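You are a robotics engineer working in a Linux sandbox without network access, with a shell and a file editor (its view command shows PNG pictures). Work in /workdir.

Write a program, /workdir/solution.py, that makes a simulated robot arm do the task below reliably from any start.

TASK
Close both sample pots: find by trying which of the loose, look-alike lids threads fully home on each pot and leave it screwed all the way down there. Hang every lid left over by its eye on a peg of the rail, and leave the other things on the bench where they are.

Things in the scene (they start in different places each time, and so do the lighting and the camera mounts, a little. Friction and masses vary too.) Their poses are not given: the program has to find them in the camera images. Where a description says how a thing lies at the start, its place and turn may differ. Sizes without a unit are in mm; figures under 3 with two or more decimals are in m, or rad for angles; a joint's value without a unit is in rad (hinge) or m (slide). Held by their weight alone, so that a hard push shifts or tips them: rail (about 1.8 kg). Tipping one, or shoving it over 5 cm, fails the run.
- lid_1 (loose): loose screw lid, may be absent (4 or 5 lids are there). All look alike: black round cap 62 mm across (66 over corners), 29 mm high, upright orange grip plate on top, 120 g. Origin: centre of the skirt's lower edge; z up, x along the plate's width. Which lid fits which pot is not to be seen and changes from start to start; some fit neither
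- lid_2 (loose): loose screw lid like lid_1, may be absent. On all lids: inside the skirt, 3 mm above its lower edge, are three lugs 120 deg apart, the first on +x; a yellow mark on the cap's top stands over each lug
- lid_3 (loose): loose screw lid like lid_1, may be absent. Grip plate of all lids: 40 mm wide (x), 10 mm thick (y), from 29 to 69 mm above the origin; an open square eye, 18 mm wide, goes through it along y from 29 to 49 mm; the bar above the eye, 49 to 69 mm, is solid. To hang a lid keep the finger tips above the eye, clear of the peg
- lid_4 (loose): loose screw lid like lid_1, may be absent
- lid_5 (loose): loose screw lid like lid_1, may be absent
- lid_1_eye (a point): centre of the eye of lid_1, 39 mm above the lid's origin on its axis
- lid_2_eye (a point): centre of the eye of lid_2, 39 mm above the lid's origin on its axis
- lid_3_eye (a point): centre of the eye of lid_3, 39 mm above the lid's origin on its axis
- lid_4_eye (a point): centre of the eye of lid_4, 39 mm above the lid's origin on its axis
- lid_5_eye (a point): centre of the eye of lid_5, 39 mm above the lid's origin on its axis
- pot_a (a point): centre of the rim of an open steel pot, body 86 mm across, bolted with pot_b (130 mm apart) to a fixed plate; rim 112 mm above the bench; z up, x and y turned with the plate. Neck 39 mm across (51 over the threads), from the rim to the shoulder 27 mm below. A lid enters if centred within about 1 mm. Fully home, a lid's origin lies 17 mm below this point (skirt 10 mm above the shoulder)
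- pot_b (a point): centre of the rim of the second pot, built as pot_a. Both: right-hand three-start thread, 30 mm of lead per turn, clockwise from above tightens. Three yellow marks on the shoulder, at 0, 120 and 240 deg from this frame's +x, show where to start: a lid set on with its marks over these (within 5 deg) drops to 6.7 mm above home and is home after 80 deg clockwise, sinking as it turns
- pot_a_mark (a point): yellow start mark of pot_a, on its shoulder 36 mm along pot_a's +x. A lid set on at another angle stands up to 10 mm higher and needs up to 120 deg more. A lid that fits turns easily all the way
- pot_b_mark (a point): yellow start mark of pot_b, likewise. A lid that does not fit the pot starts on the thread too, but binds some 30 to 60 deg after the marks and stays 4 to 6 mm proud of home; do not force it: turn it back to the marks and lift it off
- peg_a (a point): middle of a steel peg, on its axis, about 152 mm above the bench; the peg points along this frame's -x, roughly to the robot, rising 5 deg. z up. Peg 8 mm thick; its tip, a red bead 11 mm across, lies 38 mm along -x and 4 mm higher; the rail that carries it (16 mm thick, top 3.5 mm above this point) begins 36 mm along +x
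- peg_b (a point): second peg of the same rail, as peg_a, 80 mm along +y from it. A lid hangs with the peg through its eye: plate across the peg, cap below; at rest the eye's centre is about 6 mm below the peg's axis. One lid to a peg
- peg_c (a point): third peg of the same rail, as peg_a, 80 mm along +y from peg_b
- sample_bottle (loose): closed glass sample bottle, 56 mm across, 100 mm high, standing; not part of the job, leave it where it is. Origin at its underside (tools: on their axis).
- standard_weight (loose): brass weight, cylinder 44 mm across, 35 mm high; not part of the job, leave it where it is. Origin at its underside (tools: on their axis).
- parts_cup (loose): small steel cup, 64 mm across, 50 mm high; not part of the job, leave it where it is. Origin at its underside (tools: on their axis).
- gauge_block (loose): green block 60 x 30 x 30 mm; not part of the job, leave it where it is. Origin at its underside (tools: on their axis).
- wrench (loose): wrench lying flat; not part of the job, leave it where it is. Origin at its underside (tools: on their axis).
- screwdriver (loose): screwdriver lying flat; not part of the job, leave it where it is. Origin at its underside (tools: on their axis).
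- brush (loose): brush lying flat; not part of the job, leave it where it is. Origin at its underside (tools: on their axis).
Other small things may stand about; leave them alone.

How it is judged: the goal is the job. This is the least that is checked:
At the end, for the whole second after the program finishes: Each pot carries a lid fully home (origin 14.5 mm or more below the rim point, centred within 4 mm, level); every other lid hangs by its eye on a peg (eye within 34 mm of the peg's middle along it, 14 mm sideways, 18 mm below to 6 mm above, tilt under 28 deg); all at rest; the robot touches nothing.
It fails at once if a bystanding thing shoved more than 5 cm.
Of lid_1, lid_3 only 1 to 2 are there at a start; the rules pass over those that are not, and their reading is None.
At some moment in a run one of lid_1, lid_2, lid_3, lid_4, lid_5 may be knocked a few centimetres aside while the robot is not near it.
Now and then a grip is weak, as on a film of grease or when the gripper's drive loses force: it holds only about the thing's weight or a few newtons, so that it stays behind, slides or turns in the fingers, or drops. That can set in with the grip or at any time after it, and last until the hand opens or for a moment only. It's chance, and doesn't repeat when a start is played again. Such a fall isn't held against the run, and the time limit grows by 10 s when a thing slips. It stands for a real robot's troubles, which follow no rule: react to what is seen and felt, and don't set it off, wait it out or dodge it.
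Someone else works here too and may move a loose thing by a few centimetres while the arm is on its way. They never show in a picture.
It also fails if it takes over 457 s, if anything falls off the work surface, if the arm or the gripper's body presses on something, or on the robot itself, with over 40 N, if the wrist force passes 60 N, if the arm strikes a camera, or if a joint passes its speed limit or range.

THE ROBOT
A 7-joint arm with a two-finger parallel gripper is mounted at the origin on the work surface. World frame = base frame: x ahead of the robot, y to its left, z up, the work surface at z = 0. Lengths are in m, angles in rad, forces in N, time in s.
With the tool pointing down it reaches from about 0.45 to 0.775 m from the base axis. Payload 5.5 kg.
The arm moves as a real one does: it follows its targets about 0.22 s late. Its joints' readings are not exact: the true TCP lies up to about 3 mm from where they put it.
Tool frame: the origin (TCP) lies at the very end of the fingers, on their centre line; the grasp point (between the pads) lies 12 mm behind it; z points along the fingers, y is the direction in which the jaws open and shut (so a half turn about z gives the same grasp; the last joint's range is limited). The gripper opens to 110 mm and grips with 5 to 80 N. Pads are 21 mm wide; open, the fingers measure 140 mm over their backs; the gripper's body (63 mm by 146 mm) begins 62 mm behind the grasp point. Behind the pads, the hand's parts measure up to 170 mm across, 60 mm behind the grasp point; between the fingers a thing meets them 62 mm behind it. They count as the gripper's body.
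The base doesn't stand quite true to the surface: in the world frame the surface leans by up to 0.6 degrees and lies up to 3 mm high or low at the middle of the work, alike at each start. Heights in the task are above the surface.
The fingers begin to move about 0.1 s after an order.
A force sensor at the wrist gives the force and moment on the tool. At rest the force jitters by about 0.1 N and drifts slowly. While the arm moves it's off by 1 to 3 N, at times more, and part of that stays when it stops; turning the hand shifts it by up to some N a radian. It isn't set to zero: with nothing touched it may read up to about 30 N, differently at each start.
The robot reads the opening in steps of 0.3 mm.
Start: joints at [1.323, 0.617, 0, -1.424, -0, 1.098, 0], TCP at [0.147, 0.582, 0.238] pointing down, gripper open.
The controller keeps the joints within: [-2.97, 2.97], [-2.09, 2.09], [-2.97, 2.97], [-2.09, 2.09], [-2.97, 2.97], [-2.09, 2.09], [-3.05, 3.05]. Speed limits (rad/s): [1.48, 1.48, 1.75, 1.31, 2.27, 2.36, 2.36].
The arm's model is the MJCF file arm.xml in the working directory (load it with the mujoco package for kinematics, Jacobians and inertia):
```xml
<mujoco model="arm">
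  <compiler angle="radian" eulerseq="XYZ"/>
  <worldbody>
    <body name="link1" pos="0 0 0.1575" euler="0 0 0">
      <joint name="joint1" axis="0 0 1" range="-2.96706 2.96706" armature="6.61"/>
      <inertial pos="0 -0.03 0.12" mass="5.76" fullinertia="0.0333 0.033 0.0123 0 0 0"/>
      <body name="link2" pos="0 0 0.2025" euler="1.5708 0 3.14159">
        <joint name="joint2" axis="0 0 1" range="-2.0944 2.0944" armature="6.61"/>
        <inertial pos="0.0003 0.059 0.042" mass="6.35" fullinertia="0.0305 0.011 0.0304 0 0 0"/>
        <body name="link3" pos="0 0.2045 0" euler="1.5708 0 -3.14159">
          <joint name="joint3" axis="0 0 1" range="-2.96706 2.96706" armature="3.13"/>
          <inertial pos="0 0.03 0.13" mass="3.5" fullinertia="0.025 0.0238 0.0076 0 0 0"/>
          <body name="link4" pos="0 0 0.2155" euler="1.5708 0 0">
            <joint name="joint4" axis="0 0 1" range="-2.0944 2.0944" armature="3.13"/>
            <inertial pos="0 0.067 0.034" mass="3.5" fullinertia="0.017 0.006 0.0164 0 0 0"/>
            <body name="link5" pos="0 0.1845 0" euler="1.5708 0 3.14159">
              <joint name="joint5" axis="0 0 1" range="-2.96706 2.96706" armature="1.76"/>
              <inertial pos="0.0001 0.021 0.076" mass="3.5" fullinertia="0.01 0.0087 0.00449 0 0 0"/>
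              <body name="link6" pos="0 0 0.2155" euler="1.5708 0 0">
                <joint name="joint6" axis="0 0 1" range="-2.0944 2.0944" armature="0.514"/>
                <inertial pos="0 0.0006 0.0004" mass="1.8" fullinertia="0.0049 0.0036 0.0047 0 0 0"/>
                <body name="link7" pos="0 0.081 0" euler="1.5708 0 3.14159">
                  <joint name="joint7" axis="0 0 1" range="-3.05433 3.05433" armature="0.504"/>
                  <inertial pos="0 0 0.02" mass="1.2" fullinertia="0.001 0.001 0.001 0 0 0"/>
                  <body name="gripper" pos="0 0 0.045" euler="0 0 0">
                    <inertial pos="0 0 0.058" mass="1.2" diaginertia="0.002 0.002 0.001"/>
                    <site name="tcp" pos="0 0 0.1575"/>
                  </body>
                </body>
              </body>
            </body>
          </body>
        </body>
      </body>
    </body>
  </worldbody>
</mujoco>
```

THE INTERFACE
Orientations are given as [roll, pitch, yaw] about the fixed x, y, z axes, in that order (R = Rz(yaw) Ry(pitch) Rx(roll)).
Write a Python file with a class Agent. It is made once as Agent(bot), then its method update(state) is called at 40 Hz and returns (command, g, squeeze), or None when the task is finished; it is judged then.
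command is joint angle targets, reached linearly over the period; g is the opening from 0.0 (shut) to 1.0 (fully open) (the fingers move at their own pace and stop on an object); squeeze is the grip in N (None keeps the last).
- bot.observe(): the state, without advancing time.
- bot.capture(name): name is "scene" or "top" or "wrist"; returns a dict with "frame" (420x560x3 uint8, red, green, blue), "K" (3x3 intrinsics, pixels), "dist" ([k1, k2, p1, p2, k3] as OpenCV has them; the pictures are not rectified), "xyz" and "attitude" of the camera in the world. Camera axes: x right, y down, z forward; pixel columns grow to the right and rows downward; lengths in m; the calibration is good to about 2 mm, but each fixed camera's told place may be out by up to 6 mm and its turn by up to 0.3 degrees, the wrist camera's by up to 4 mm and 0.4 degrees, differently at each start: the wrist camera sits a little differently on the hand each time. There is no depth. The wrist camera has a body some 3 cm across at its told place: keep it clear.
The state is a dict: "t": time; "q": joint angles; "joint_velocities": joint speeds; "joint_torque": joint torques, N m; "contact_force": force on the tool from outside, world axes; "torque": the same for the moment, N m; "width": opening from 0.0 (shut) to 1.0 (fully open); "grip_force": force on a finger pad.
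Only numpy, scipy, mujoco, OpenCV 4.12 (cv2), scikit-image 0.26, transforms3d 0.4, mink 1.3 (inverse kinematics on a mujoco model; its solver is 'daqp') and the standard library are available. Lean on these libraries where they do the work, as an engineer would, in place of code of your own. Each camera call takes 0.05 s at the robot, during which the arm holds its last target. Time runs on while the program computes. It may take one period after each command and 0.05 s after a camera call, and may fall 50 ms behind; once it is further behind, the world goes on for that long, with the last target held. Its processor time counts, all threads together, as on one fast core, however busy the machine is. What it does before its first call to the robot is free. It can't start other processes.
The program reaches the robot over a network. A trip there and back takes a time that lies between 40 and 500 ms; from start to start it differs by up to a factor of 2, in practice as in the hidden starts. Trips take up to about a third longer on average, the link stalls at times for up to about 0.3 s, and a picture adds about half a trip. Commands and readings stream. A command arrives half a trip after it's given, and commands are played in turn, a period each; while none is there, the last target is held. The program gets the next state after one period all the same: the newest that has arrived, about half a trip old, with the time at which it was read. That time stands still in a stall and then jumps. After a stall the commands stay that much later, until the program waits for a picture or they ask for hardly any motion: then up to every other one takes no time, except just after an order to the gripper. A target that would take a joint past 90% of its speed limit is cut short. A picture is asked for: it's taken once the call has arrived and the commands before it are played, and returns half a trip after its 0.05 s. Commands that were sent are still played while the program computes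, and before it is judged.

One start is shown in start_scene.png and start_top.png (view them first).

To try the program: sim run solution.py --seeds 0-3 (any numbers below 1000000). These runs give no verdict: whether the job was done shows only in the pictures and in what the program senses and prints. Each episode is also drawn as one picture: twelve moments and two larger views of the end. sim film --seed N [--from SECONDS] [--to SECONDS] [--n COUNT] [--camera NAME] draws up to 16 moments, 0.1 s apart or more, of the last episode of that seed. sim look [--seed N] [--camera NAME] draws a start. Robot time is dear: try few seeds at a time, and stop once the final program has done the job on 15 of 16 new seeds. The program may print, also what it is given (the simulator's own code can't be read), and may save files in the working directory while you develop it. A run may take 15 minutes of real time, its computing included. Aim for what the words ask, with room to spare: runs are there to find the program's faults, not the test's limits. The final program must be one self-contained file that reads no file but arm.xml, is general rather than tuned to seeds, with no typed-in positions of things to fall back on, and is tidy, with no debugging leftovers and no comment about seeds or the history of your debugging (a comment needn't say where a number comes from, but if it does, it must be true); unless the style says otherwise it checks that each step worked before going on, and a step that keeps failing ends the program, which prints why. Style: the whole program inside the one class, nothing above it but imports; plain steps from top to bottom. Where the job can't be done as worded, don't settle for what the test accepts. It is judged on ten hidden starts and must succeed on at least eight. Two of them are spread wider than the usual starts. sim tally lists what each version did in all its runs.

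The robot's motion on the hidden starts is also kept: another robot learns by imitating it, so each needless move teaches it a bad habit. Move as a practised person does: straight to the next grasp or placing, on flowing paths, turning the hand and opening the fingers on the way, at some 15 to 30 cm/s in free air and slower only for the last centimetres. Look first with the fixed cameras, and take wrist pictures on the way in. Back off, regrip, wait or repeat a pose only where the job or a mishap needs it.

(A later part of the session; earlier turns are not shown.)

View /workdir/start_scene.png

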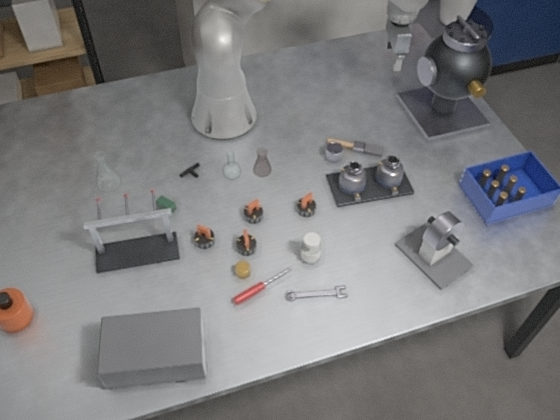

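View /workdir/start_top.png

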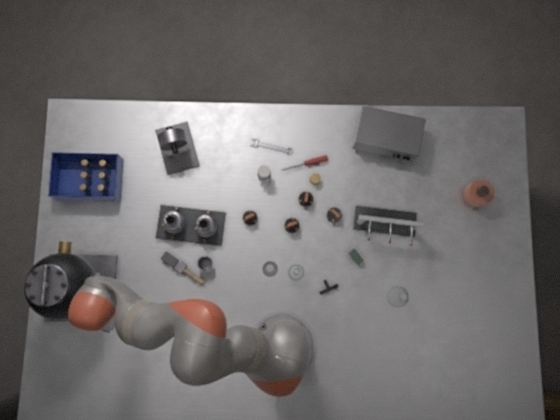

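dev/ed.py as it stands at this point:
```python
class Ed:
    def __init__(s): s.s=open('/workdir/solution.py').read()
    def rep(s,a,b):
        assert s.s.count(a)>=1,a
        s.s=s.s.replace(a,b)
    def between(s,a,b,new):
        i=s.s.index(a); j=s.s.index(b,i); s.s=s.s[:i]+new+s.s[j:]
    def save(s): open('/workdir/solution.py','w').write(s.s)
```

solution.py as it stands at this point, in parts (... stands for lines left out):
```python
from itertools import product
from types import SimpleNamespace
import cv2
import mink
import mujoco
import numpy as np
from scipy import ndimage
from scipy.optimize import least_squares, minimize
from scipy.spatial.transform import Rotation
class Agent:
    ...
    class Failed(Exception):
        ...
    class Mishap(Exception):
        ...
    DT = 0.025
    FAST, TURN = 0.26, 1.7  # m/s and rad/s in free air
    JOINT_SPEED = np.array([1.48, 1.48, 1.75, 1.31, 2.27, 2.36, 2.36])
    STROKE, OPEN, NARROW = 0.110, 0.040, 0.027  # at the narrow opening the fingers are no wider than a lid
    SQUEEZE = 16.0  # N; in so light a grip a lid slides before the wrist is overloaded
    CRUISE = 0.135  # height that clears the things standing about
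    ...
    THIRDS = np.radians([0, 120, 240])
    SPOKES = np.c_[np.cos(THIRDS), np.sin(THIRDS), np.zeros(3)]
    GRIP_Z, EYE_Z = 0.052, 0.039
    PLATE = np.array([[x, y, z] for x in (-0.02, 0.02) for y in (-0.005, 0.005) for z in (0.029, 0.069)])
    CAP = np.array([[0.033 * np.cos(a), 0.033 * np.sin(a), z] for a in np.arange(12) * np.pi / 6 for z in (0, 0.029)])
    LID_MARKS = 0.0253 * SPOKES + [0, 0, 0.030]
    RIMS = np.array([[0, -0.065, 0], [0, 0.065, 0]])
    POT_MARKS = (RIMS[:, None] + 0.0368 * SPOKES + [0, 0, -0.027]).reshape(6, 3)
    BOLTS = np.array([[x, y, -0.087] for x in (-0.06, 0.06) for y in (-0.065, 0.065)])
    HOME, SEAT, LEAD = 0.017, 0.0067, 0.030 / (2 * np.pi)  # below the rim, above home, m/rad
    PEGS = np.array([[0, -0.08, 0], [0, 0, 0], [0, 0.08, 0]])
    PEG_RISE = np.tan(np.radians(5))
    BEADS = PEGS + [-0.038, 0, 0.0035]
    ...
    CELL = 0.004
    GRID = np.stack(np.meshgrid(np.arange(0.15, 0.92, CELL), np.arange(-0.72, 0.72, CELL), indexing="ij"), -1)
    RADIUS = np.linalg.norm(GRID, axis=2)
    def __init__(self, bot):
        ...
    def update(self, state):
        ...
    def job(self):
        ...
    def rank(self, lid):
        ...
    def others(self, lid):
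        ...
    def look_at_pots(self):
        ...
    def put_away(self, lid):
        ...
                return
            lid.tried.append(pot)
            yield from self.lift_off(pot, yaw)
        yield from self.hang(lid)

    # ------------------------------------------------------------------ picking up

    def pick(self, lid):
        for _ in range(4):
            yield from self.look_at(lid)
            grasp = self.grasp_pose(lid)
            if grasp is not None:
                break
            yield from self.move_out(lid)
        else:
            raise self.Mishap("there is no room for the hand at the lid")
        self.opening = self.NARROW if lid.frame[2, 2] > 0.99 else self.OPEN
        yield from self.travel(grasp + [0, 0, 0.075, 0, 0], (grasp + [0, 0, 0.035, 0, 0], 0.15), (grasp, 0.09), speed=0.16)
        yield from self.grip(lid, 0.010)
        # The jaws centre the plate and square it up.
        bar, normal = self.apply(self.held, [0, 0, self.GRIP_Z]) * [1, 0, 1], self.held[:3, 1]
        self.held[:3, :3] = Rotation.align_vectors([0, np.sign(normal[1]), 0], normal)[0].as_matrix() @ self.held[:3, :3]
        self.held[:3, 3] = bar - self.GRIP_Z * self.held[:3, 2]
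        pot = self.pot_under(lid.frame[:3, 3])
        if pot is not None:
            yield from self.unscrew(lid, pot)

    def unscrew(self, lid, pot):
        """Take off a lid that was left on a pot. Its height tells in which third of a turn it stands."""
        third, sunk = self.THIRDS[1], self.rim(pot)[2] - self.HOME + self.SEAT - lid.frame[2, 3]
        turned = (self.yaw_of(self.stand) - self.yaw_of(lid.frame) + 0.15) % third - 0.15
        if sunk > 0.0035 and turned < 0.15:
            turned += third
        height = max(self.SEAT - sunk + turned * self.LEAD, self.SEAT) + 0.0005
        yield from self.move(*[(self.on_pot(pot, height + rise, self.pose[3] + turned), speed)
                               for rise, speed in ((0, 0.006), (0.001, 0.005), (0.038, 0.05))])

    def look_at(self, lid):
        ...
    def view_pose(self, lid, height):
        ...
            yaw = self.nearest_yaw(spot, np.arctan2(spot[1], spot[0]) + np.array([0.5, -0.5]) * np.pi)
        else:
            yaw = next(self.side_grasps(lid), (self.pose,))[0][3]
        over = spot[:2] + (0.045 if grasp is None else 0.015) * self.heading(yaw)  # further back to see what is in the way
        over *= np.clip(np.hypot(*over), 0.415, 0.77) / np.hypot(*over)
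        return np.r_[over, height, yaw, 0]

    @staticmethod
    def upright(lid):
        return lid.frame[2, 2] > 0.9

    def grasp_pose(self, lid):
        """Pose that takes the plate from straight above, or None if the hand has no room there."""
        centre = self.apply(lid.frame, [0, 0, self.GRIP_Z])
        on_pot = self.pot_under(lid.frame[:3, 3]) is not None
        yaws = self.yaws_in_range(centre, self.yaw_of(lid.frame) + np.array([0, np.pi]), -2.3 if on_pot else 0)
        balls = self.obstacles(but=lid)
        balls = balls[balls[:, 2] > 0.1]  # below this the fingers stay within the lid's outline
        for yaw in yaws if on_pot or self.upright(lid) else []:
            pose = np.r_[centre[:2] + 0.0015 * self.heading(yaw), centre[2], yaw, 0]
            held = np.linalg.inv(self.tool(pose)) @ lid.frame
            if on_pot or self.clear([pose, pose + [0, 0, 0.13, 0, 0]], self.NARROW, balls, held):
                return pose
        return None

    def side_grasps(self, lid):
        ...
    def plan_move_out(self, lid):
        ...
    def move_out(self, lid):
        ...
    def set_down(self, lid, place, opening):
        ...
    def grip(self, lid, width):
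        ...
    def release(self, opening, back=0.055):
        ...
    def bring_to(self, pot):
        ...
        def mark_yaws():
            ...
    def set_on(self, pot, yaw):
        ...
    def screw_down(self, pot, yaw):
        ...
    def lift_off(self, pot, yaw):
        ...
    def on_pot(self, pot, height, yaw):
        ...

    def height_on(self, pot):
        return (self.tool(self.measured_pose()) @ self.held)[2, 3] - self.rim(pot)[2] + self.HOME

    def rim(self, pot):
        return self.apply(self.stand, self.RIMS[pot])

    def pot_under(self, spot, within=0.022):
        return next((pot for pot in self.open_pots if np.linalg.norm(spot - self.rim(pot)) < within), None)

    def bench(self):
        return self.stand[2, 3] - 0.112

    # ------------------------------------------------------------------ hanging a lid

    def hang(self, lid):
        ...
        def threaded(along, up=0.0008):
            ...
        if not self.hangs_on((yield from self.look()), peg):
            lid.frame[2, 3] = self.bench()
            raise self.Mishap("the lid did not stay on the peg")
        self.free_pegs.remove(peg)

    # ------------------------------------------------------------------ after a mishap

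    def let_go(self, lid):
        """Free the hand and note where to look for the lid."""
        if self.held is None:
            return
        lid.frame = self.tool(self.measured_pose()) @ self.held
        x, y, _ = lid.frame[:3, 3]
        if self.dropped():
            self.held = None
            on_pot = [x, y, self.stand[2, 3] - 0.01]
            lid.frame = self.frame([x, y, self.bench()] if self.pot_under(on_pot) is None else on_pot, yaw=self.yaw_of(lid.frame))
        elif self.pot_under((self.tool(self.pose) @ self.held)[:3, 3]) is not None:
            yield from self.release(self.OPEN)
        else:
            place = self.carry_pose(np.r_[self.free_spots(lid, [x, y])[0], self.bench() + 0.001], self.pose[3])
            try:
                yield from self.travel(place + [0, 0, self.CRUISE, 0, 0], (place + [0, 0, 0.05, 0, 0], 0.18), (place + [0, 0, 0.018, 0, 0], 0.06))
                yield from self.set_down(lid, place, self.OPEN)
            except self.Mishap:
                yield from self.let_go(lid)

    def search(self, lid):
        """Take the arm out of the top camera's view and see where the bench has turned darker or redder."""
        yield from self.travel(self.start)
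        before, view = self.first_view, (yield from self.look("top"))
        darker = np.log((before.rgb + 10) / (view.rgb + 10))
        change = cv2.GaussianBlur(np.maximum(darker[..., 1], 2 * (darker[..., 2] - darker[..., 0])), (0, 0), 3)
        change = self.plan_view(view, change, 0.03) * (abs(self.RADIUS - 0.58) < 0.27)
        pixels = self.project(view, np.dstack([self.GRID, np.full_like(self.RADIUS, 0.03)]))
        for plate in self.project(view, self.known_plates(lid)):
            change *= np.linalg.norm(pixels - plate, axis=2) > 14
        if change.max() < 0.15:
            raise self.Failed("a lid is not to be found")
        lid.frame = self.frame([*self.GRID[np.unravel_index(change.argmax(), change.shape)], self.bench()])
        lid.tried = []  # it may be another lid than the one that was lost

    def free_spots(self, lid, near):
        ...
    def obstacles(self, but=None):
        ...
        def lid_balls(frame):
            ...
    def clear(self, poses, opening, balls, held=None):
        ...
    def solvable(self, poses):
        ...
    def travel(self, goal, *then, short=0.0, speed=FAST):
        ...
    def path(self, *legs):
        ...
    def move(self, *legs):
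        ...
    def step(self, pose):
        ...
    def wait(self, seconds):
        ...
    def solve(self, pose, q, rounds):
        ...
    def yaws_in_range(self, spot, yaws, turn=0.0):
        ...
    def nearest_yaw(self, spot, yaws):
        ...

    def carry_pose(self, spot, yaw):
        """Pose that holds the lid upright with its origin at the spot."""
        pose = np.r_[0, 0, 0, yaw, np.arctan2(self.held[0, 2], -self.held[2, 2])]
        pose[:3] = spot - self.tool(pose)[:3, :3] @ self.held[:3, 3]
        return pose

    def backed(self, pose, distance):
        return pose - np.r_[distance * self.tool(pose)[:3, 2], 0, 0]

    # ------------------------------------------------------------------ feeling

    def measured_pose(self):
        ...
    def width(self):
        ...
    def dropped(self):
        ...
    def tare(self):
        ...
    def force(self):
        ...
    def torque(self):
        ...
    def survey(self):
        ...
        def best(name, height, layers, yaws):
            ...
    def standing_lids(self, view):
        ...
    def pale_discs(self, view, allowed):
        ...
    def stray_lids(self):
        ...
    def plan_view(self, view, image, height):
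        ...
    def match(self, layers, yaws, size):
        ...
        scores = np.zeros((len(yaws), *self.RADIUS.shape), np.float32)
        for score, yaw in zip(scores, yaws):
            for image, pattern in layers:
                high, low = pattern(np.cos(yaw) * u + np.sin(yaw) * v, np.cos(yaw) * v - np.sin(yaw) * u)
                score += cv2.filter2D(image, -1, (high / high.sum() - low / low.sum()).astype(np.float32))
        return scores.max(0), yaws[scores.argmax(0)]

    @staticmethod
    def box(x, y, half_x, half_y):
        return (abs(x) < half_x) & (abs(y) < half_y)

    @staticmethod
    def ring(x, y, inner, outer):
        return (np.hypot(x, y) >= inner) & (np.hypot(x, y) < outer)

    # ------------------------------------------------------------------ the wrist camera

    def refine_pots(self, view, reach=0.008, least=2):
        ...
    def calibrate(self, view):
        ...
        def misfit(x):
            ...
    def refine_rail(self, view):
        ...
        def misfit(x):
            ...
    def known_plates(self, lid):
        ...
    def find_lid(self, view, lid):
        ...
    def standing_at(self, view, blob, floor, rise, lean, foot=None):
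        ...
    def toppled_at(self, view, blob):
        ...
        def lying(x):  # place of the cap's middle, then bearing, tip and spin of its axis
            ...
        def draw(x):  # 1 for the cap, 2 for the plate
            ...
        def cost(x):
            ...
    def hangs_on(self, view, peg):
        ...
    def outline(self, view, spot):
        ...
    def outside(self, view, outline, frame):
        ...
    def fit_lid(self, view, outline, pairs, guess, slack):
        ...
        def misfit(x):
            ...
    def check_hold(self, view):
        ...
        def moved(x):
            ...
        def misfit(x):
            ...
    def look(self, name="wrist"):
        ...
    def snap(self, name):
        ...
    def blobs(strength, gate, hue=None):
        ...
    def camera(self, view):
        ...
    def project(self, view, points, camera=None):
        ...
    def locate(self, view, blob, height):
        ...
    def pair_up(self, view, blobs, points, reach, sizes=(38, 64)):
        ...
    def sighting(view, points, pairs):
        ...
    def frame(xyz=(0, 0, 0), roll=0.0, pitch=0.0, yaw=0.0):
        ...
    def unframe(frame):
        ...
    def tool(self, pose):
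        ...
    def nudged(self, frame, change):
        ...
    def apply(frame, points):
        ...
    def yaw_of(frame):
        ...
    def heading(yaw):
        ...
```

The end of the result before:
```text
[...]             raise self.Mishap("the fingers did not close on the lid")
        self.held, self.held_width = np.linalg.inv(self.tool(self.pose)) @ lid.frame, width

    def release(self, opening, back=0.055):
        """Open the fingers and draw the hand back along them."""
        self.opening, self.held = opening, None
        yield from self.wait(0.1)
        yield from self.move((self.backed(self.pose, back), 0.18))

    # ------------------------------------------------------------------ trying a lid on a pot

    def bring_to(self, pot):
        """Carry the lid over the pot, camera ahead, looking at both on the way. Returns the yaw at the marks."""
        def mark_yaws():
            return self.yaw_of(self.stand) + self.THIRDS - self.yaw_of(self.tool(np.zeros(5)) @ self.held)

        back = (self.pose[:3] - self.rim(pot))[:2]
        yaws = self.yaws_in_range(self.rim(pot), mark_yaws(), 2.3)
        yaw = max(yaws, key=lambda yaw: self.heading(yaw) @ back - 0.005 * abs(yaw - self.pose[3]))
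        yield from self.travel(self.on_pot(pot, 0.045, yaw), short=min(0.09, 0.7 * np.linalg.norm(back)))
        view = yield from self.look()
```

```bash
cd /workdir/dev && cat > e12.py <<'E'
from ed import Ed
import re
e=Ed()
e.between("    def let_go(self","    def search(self",'''    def let_go(self, lid):
        """Free the hand and note where to look for the lid."""
        if self.held is None:
            return
        carried = self.tool(self.measured_pose()) @ self.held
        spot = carried[:3, 3]
        if self.dropped():
            self.held = None
            pot = self.pot_under([*spot[:2], self.stand[2, 3]], 0.1)
            landed = [*spot[:2], self.bench()] if pot is None else self.rim(pot) - [0, 0, self.HOME - self.SEAT]
            lid.frame = self.frame(landed, yaw=self.yaw_of(carried))
        elif self.pot_under((self.tool(self.pose) @ self.held)[:3, 3] + [0, 0, 0.012], 0.013) is not None:
            lid.frame = carried
            yield from self.release(self.OPEN)
        else:
            place = self.carry_pose(np.r_[self.free_spots(lid, spot[:2])[0], self.bench() + 0.001], self.pose[3])
            try:
                yield from self.travel(self.above(place, self.CRUISE), (self.above(place, 0.05), 0.18),
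                                       (self.above(place, 0.018), 0.06))
                yield from self.set_down(lid, place, self.OPEN)
            except self.Mishap:
                yield from self.let_go(lid)

''')
e.rep('''    def pot_under(self, spot, within=0.022):
        return next((pot for pot in self.open_pots if np.linalg.norm(spot - self.rim(pot)) < within), None)''','''    def pot_under(self, spot, within=0.022):
        """The open pot whose rim is nearest to the spot, if within this distance; else None."""
        apart = {pot: np.linalg.norm(spot - self.rim(pot)) for pot in self.open_pots}
        return min((pot for pot in apart if apart[pot] < within), key=apart.get, default=None)''')
e.s=re.sub(r"(\w+|self\.backed\(grasp, 0\.05\)) \+ \[0, 0, ([^,\]]+), 0, 0\]",r"self.above(\1, \2)",e.s)
e.rep("    def backed(self","    @staticmethod\n    def above(pose, height):\n        return pose + [0, 0, height, 0, 0]\n\n    def backed(self")
e.between("        # The jaws centre the plate and square it up.","        pot = self.pot_under(lid.frame[:3, 3])\n        if pot is not None:\n            yield from self.unscrew","        self.square_up()\n")
e.rep("    def unscrew(self",'''    def square_up(self):
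        """The jaws centre the plate and turn it flat to the pads."""
        bar, normal = self.apply(self.held, [0, 0, self.GRIP_Z]) * [1, 0, 1], self.held[:3, 1]
        self.held[:3, :3] = Rotation.align_vectors([0, np.sign(normal[1]), 0], normal)[0].as_matrix() @ self.held[:3, :3]
        self.held[:3, 3] = bar - self.GRIP_Z * self.held[:3, 2]

    def unscrew(self''')
e.rep("    def pick(self, lid):\n",'    def pick(self, lid):\n        """Take the lid by the bar of its plate, from straight above."""\n')
e.save()
E
python e12.py; cd ..; awk 'length>120{print NR": "$0}' solution.py; sed -n 330,470p solution.py
```

```text
104:         """First a lid left on a pot or already begun, then one that hung lids would shut in, then the nearest to the pots."""
108:         return self.pot_under(spot) is None, lid.put_off, -lid.mishaps, not under_pegs, np.linalg.norm(spot - self.stand[:3, 3])
122:                              key=lambda stand: len(self.pair_up(view, view.marks, self.apply(stand, self.POT_MARKS), 0.035)))
171:         self.held[:3, :3] = Rotation.align_vectors([0, np.sign(normal[1]), 0], normal)[0].as_matrix() @ self.held[:3, :3]
214:         over = spot[:2] + (0.045 if grasp is None else 0.015) * self.heading(yaw)  # further back to see what is in the way
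266:                 entries = [np.r_[grasp[:2] - np.sign(grasp[4]) * draw * self.heading(grasp[3]), grasp[2] + 0.045, grasp[3], tilt]
269:                 tilt, turns = (np.clip(0, level - 0.72, level + 0.72), [0, 1, -1, 2, -2]) if grasp[4] else (0, [1.6, -1.6])
337:         yield from self.travel(self.on_pot(pot, 0.045, yaw), (self.on_pot(pot, 0.034, yaw), 0.05), (self.on_pot(pot, 0.024, yaw), 0.035), speed=0.17)
349:             height = max(height - np.interp(height, [0.009, 0.011, 0.019, 0.0205], [0.003, 0.012, 0.012, 0.005]) * self.DT, 0.002)
364:                 stop = self.height_on(pot) + self.force()[2] / 30e3  # the lid sinks no further; only the thread's play is left
366:             yield from self.step(self.on_pot(pot, self.SEAT + 0.0006 - turn * self.LEAD if stop is None else stop, yaw - turn))
412:         peg = max(self.free_pegs, key=lambda peg: min([np.linalg.norm(pegs[peg] - spot) for spot in waiting], default=-np.linalg.norm(pegs[peg] - self.pose[:3])))
418:             return self.carry_pose(eye - [0, 0, self.EYE_Z], self.nearest_yaw(eye, self.yaw_of(self.rail) + np.array(sides)))
505:             balls += [np.r_[self.apply(self.rail, middle + [x, 0, -self.PEG_RISE * x]), 0.006] for x in np.arange(-0.038, 0.04, 0.008)]
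509:         balls += [np.r_[self.apply(self.rail, [0.05, y, -z]), 0.014] for y in (-0.105, 0.105) for z in np.arange(0.02, 0.15, 0.02)]
522:             for pose in np.linspace(start, end, int(np.linalg.norm(end[:3] - start[:3]) / 0.015 + abs(end - start)[3:].max() / 0.15) + 2):
524:                 if not 0.415 < np.linalg.norm(self.apply(hand, [0, 0, -0.2835]) - [0, 0, 0.36]) < 0.81:  # wrist from shoulder
573:             times.append(times[-1] + max(np.linalg.norm(change[:3]) / speed, abs(change[3]) / self.TURN, abs(change[4]) / 0.7, 1e-4))
576:         return np.transpose([np.convolve(np.interp(clock, times, values), window, "valid") for values in np.transpose(poses)])
601:             self.arm.integrate_inplace(mink.solve_ik(self.arm, [self.reach, self.elbow_up], 1.0, "daqp", 1e-6, limits=self.limits), 1.0)
633:         return np.r_[hand[:3, 3], rough + (self.yaw_of(hand) - rough + np.pi) % (2 * np.pi) - np.pi, np.arcsin(hand[2, 0])]
670:             (bench, lambda x, y: (box(x, y, 0.082, 0.148) & ~box(x, y, 0.072, 0.138), box(x, y, 0.066, 0.132) & ring(x, abs(y) - 0.065, 0.055, 1))),
671:             (self.plan_view(view, light, 0.1), lambda x, y: (ring(x, abs(y) - 0.065, 0.024, 0.04), ring(x, abs(y) - 0.065, 0, 0.014))),
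676:             (bench, lambda x, y: (box(x - 0.062, y, 0.066, 0.14) & ~box(x - 0.062, y, 0.054, 0.128), box(x - 0.062, y, 0.047, 0.12))),
677:             (self.plan_view(view, light, 0.155), lambda x, y: (box(x - 0.044, y, 0.007, 0.11), box(x - 0.044, y, 0.024, 0.11) & (abs(x - 0.044) > 0.012))),
678:             (self.plan_view(view, 5 * red, 0.156), lambda x, y: (ring(x + 0.038, np.minimum(abs(y), abs(abs(y) - 0.08)), 0, 0.007), box(x + 0.038, y, 0.02, 0.1))),
696:         disc, _ = self.match([(light, lambda x, y: (ring(x, y, 0.038, 0.05), ring(x, y, 0, 0.029) & (abs(y) > 0.011)))], yaws, 0.052)
697:         bar, yaw = self.match([(self.plan_view(view, np.log(r + 10), 0.066), lambda x, y: (box(x, y, 0.02, 0.005), box(x, y, 0.016, 0.018) & (abs(y) > 0.009)))], yaws, 0.03)
698:         red, yellow = (cv2.GaussianBlur(self.plan_view(view, colour / (r + 10), 0.055), (0, 0), 2) for colour in (r - g, g - b))
700:         score = (disc + bar) * (orange & (bar > 0.2) & (disc > 0.25) & (abs(self.RADIUS - 0.58) < 0.24) & (self.GRID[..., 0] > 0.22))
702:         return [SimpleNamespace(frame=self.frame([*self.GRID[i, j], 0], yaw=yaw[i, j]), tried=[], mishaps=0, put_off=0) for i, j in cells]
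720:         homes = self.project(view, np.r_[self.apply(self.stand, self.RIMS + [0, 0, 0.03]), self.apply(self.rail, self.PEGS)])
760:         pairs = [(j, blob) for j, blob in self.pair_up(view, view.marks, marks, reach) if past_neck[j] and off_bolts[j] and j // 3 in self.open_pots]
762:             self.mark_views = self.mark_views[:4] + self.mark_views[4:][-4:] + [self.sighting(view, self.POT_MARKS, pairs)]
770:             errors = [(self.project(old, self.apply(stand, points), old.told @ fix) - pixels).ravel() / (0.3 if old is view else 0.5)
772:             off_centre = self.apply(self.mount @ fix, np.reshape(self.gripped_bars, (-1, 3)))[:, 1]  # the jaws centre a lid
773:             return np.r_[np.concatenate(errors), off_centre / 0.0003, (x[2] - 0.112) / 0.005, x[3:5] / 0.006, x[6:9] / 0.003, x[9:] / 0.006]
775:         fit = least_squares(misfit, np.r_[self.unframe(self.stand), self.unframe(self.camera_fix)], loss="soft_l1", x_scale=0.003, ftol=1e-4)
788:             errors = [(self.project(old, self.apply(self.frame(x[:3], yaw=x[3]), points)) - pixels).ravel() / (0.5 if old is view else 3)
800:         plates += [self.apply(self.rail, self.PEGS[peg] + [-0.007, 0, 0.01]) for peg in range(3) if peg not in self.free_pegs]
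808:         blobs.sort(key=lambda blob: np.linalg.norm(self.locate(view, blob, lid.frame[2, 3] + 0.055)[0] - lid.frame[:3, 3]))
812:             stances = [(self.bench(), 0.0015, 0.005), (self.bench() + 0.005, 0.005, 0.15)]  # flat, or on the edge of something
860:             frame[:3, 3] = [*(x[:2] - 0.015 * frame[:2, 2]), self.bench() - self.apply(frame, np.r_[self.CAP, self.PLATE])[:, 2].min()]
866:             for label, points in layers if (lens - self.apply(frame, [0, 0, 0.029])) @ frame[:3, 2] > 0 else layers[::-1]:
877:                   for bearing in np.arange(18) * np.pi / 9 for tip, spin in ((2.18, np.pi / 2), (1.57, 0), (1.57, 0.8), (1.57, 1.57), (1.57, -0.8))]
879:         fits = [minimize(cost, start, method="Nelder-Mead", options={"initial_simplex": start + steps, "maxfev": 160}) for start in sorted(starts, key=cost)[:4]]
883:         return lying(best) if overlap > 0.5 and overlap + dark[drawn == 1].mean() > 1.03 and np.cos(best[3]) < 0.5 else None
892:                 return np.median(abs(self.outside(view, outline, found))) < 1.5 and abs(found[2, 3] - guess[2, 3]) < 0.015
897:         near = [blob.pixels for blob in view.plates if np.linalg.norm(self.locate(view, blob, spot[2])[0] - spot) < 0.025]
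901:         return np.transpose([np.interp(np.linspace(0, length[-1], 48, endpoint=False), length, side) for side in hull.T])
916:             return np.r_[self.outside(view, outline, frame) / 3, (self.project(view, self.apply(frame, marks)) - pixels).ravel() / 0.4, x / slack]
918:         return self.nudged(guess, least_squares(misfit, np.zeros(6), loss="soft_l1", x_scale=[0.001] * 3 + [0.03] * 3, ftol=1e-3).x)
925:         pairs = [(j, blob) for j, blob in pairs if self.apply(self.held, self.LID_MARKS[j])[0] < 0]  # before the fingers
932:         column, row = (self.project(view, self.apply(guess, edge)) + (pixels - self.project(view, self.apply(guess, marks))).mean(0)).astype(int)
933:         jumps = np.sum(np.diff(np.log(view.rgb[row - 9:row + 15, column - 7:column + 8].mean(1) + 10), axis=0) ** 2, axis=1)
942:                          self.project(view, self.apply(moved(x), edge))[1] - edge_row, x / [0.002, 0.003, 0.0008, 0.015]]
971:         view = SimpleNamespace(rgb=rgb, K=shot["K"], told=self.frame(shot["xyz"], *shot["attitude"]), wrist=name == "wrist")
1027:             best = max(best, [(j, located[i][0]) for j, i in enumerate(miss.argmin(0)) if miss[i, j] < min(reach, 0.011)], key=len)
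        back = (self.pose[:3] - self.rim(pot))[:2]
        yaws = self.yaws_in_range(self.rim(pot), mark_yaws(), 2.3)
        yaw = max(yaws, key=lambda yaw: self.heading(yaw) @ back - 0.005 * abs(yaw - self.pose[3]))
        yield from self.travel(self.on_pot(pot, 0.045, yaw), short=min(0.09, 0.7 * np.linalg.norm(back)))
        view = yield from self.look()
        self.check_hold(view)
        yaw = self.nearest_yaw(self.rim(pot), mark_yaws())
        yield from self.travel(self.on_pot(pot, 0.045, yaw), (self.on_pot(pot, 0.034, yaw), 0.05), (self.on_pot(pot, 0.024, yaw), 0.035), speed=0.17)
        return yaw

    def set_on(self, pot, yaw):
        """Lower the lid until it is felt on the thread, beginning gently for the same reason as in set_down."""
        height = 0.024
        self.tare()
        while self.force()[2] < 4.5:
            if self.height_on(pot) > 0.0205:
                self.tare()
            if self.height_on(pot) < 0.003:
                raise self.Mishap("the lid slid in the fingers as it was set on")
            height = max(height - np.interp(height, [0.009, 0.011, 0.019, 0.0205], [0.003, 0.012, 0.012, 0.005]) * self.DT, 0.002)
            yield from self.step(self.on_pot(pot, height, yaw))
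        proud = self.height_on(pot) + self.force()[2] / 30e3 - self.SEAT
        if proud > 0.006:
            yield from self.move((self.on_pot(pot, 0.04, yaw), 0.06))
            raise self.Mishap("the lid did not enter")
        self.held[2, 3] += proud  # touch tells the lid's depth in the hand better than the camera

    def screw_down(self, pot, yaw):
        """Turn clockwise, sinking with the thread, until the lid is tight. Returns whether it is home."""
        turn, turned, stop = 0.0, 0.0, None
        while (self.torque()[2] < 0.1 or turned < 0.15) and self.width() < 0.012:
            if turned > np.radians(128):
                raise self.Mishap("the lid does not come tight")
            if stop is None and turned > 0.1 and self.force()[2] > 5:
                stop = self.height_on(pot) + self.force()[2] / 30e3  # the lid sinks no further; only the thread's play is left
            turn = min(turn + np.radians(28 if stop is None else 14) * self.DT, np.radians(130))
            yield from self.step(self.on_pot(pot, self.SEAT + 0.0006 - turn * self.LEAD if stop is None else stop, yaw - turn))
            # The sensor's zero wanders as the hand turns, but more slowly than the load of a lid coming tight rises.
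            advance = max(yaw - self.measured_pose()[3] - turned, 0)
            turned += advance
            self.unloaded_torque += np.clip(self.torque(), -0.4 * advance, 0.4 * advance)
            if stop is None and turned > 0.1:
                self.unloaded_force += np.clip(self.force(), -5 * advance, 5 * advance)
        if turned > np.radians(85) and self.height_on(pot) < 0.002:
            return True
        if turned < np.radians(75) and stop is not None and stop > 0.0025 and self.width() < 0.012:
            return False
        raise self.Mishap("it is not clear whether the lid fits")

    def lift_off(self, pot, yaw):
        """Turn back to the marks, rising with the thread, and lift the lid off."""
        start, low = yaw - self.pose[3], self.pose[2] - self.on_pot(pot, 0, self.pose[3])[2]
        for share in np.linspace(0, 1, int(start / np.radians(55) / self.DT) + 8):
            turn = start * (1 + np.cos(np.pi * share)) / 2
            yield from self.step(self.on_pot(pot, max(low, self.SEAT + 0.001 - turn * self.LEAD), yaw - turn))
        yield from self.wait(0.15)
        yield from self.move((self.on_pot(pot, 0.016, yaw), 0.03), (self.on_pot(pot, 0.045, yaw), 0.10))

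    def on_pot(self, pot, height, yaw):
        return self.carry_pose(self.rim(pot) + [0, 0, height - self.HOME], yaw)

    def height_on(self, pot):
        return (self.tool(self.measured_pose()) @ self.held)[2, 3] - self.rim(pot)[2] + self.HOME

    def rim(self, pot):
        return self.apply(self.stand, self.RIMS[pot])

    def pot_under(self, spot, within=0.022):
        """The open pot whose rim is nearest to the spot, if within this distance; else None."""
        apart = {pot: np.linalg.norm(spot - self.rim(pot)) for pot in self.open_pots}
        return min((pot for pot in apart if apart[pot] < within), key=apart.get, default=None)

    def bench(self):
        return self.stand[2, 3] - 0.112

    # ------------------------------------------------------------------ hanging a lid

    def hang(self, lid):
        if not self.free_pegs:
            raise self.Failed("a lid fits no open pot and all pegs are taken")
        pegs = self.apply(self.rail, self.PEGS)
        waiting = [other.frame[:3, 3] for other in self.others(lid)]
        peg = max(self.free_pegs, key=lambda peg: min([np.linalg.norm(pegs[peg] - spot) for spot in waiting], default=-np.linalg.norm(pegs[peg] - self.pose[:3])))
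        sides = [np.pi / 2, -np.pi / 2] if peg == 1 or len(self.free_pegs) < 3 else [np.pi / 2 * (peg - 1)]

        def threaded(along, up=0.0008):
            """Pose with the eye at a place along the peg."""
            eye = self.apply(self.rail, self.PEGS[peg] + [along, 0, up - self.PEG_RISE * along])
            return self.carry_pose(eye - [0, 0, self.EYE_Z], self.nearest_yaw(eye, self.yaw_of(self.rail) + np.array(sides)))

        yield from self.travel(threaded(-0.105))
        view = yield from self.look()
        self.check_hold(view)
        if not self.refine_rail(view):
            raise self.Mishap("the pegs are not to be seen")
        self.tare()
        for pose in self.path((threaded(-0.088), 0.07), (threaded(-0.052), 0.07), (threaded(-0.030), 0.03),
                              (threaded(-0.007), 0.045), (threaded(-0.007, -0.004), 0.02)):
            if np.linalg.norm(self.force()) > 6:
                yield from self.move((threaded(-0.105), 0.08))
                raise self.Mishap("the lid bumped into the peg")
            if self.dropped():
                break
            yield from self.step(pose)
        yield from self.wait(0.15)
        lid.frame = self.tool(self.pose) @ self.held
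        yield from self.release(self.NARROW, 0.06)
        if not self.hangs_on((yield from self.look()), peg):
            lid.frame[2, 3] = self.bench()
            raise self.Mishap("the lid did not stay on the peg")
        self.free_pegs.remove(peg)

    # ------------------------------------------------------------------ after a mishap

    def let_go(self, lid):
        """Free the hand and note where to look for the lid."""
        if self.held is None:
            return
        carried = self.tool(self.measured_pose()) @ self.held
        spot = carried[:3, 3]
        if self.dropped():
            self.held = None
            pot = self.pot_under([*spot[:2], self.stand[2, 3]], 0.1)
            landed = [*spot[:2], self.bench()] if pot is None else self.rim(pot) - [0, 0, self.HOME - self.SEAT]
            lid.frame = self.frame(landed, yaw=self.yaw_of(carried))
        elif self.pot_under((self.tool(self.pose) @ self.held)[:3, 3] + [0, 0, 0.012], 0.013) is not None:
            lid.frame = carried
            yield from self.release(self.OPEN)
        else:
            place = self.carry_pose(np.r_[self.free_spots(lid, spot[:2])[0], self.bench() + 0.001], self.pose[3])
            try:
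                yield from self.travel(self.above(place, self.CRUISE), (self.above(place, 0.05), 0.18),
                                       (self.above(place, 0.018), 0.06))
                yield from self.set_down(lid, place, self.OPEN)
            except self.Mishap:
                yield from self.let_go(lid)

    def search(self, lid):
        """Take the arm out of the top camera's view and see where the bench has turned darker or redder."""
        yield from self.travel(self.start)
        before, view = self.first_view, (yield from self.look("top"))
```

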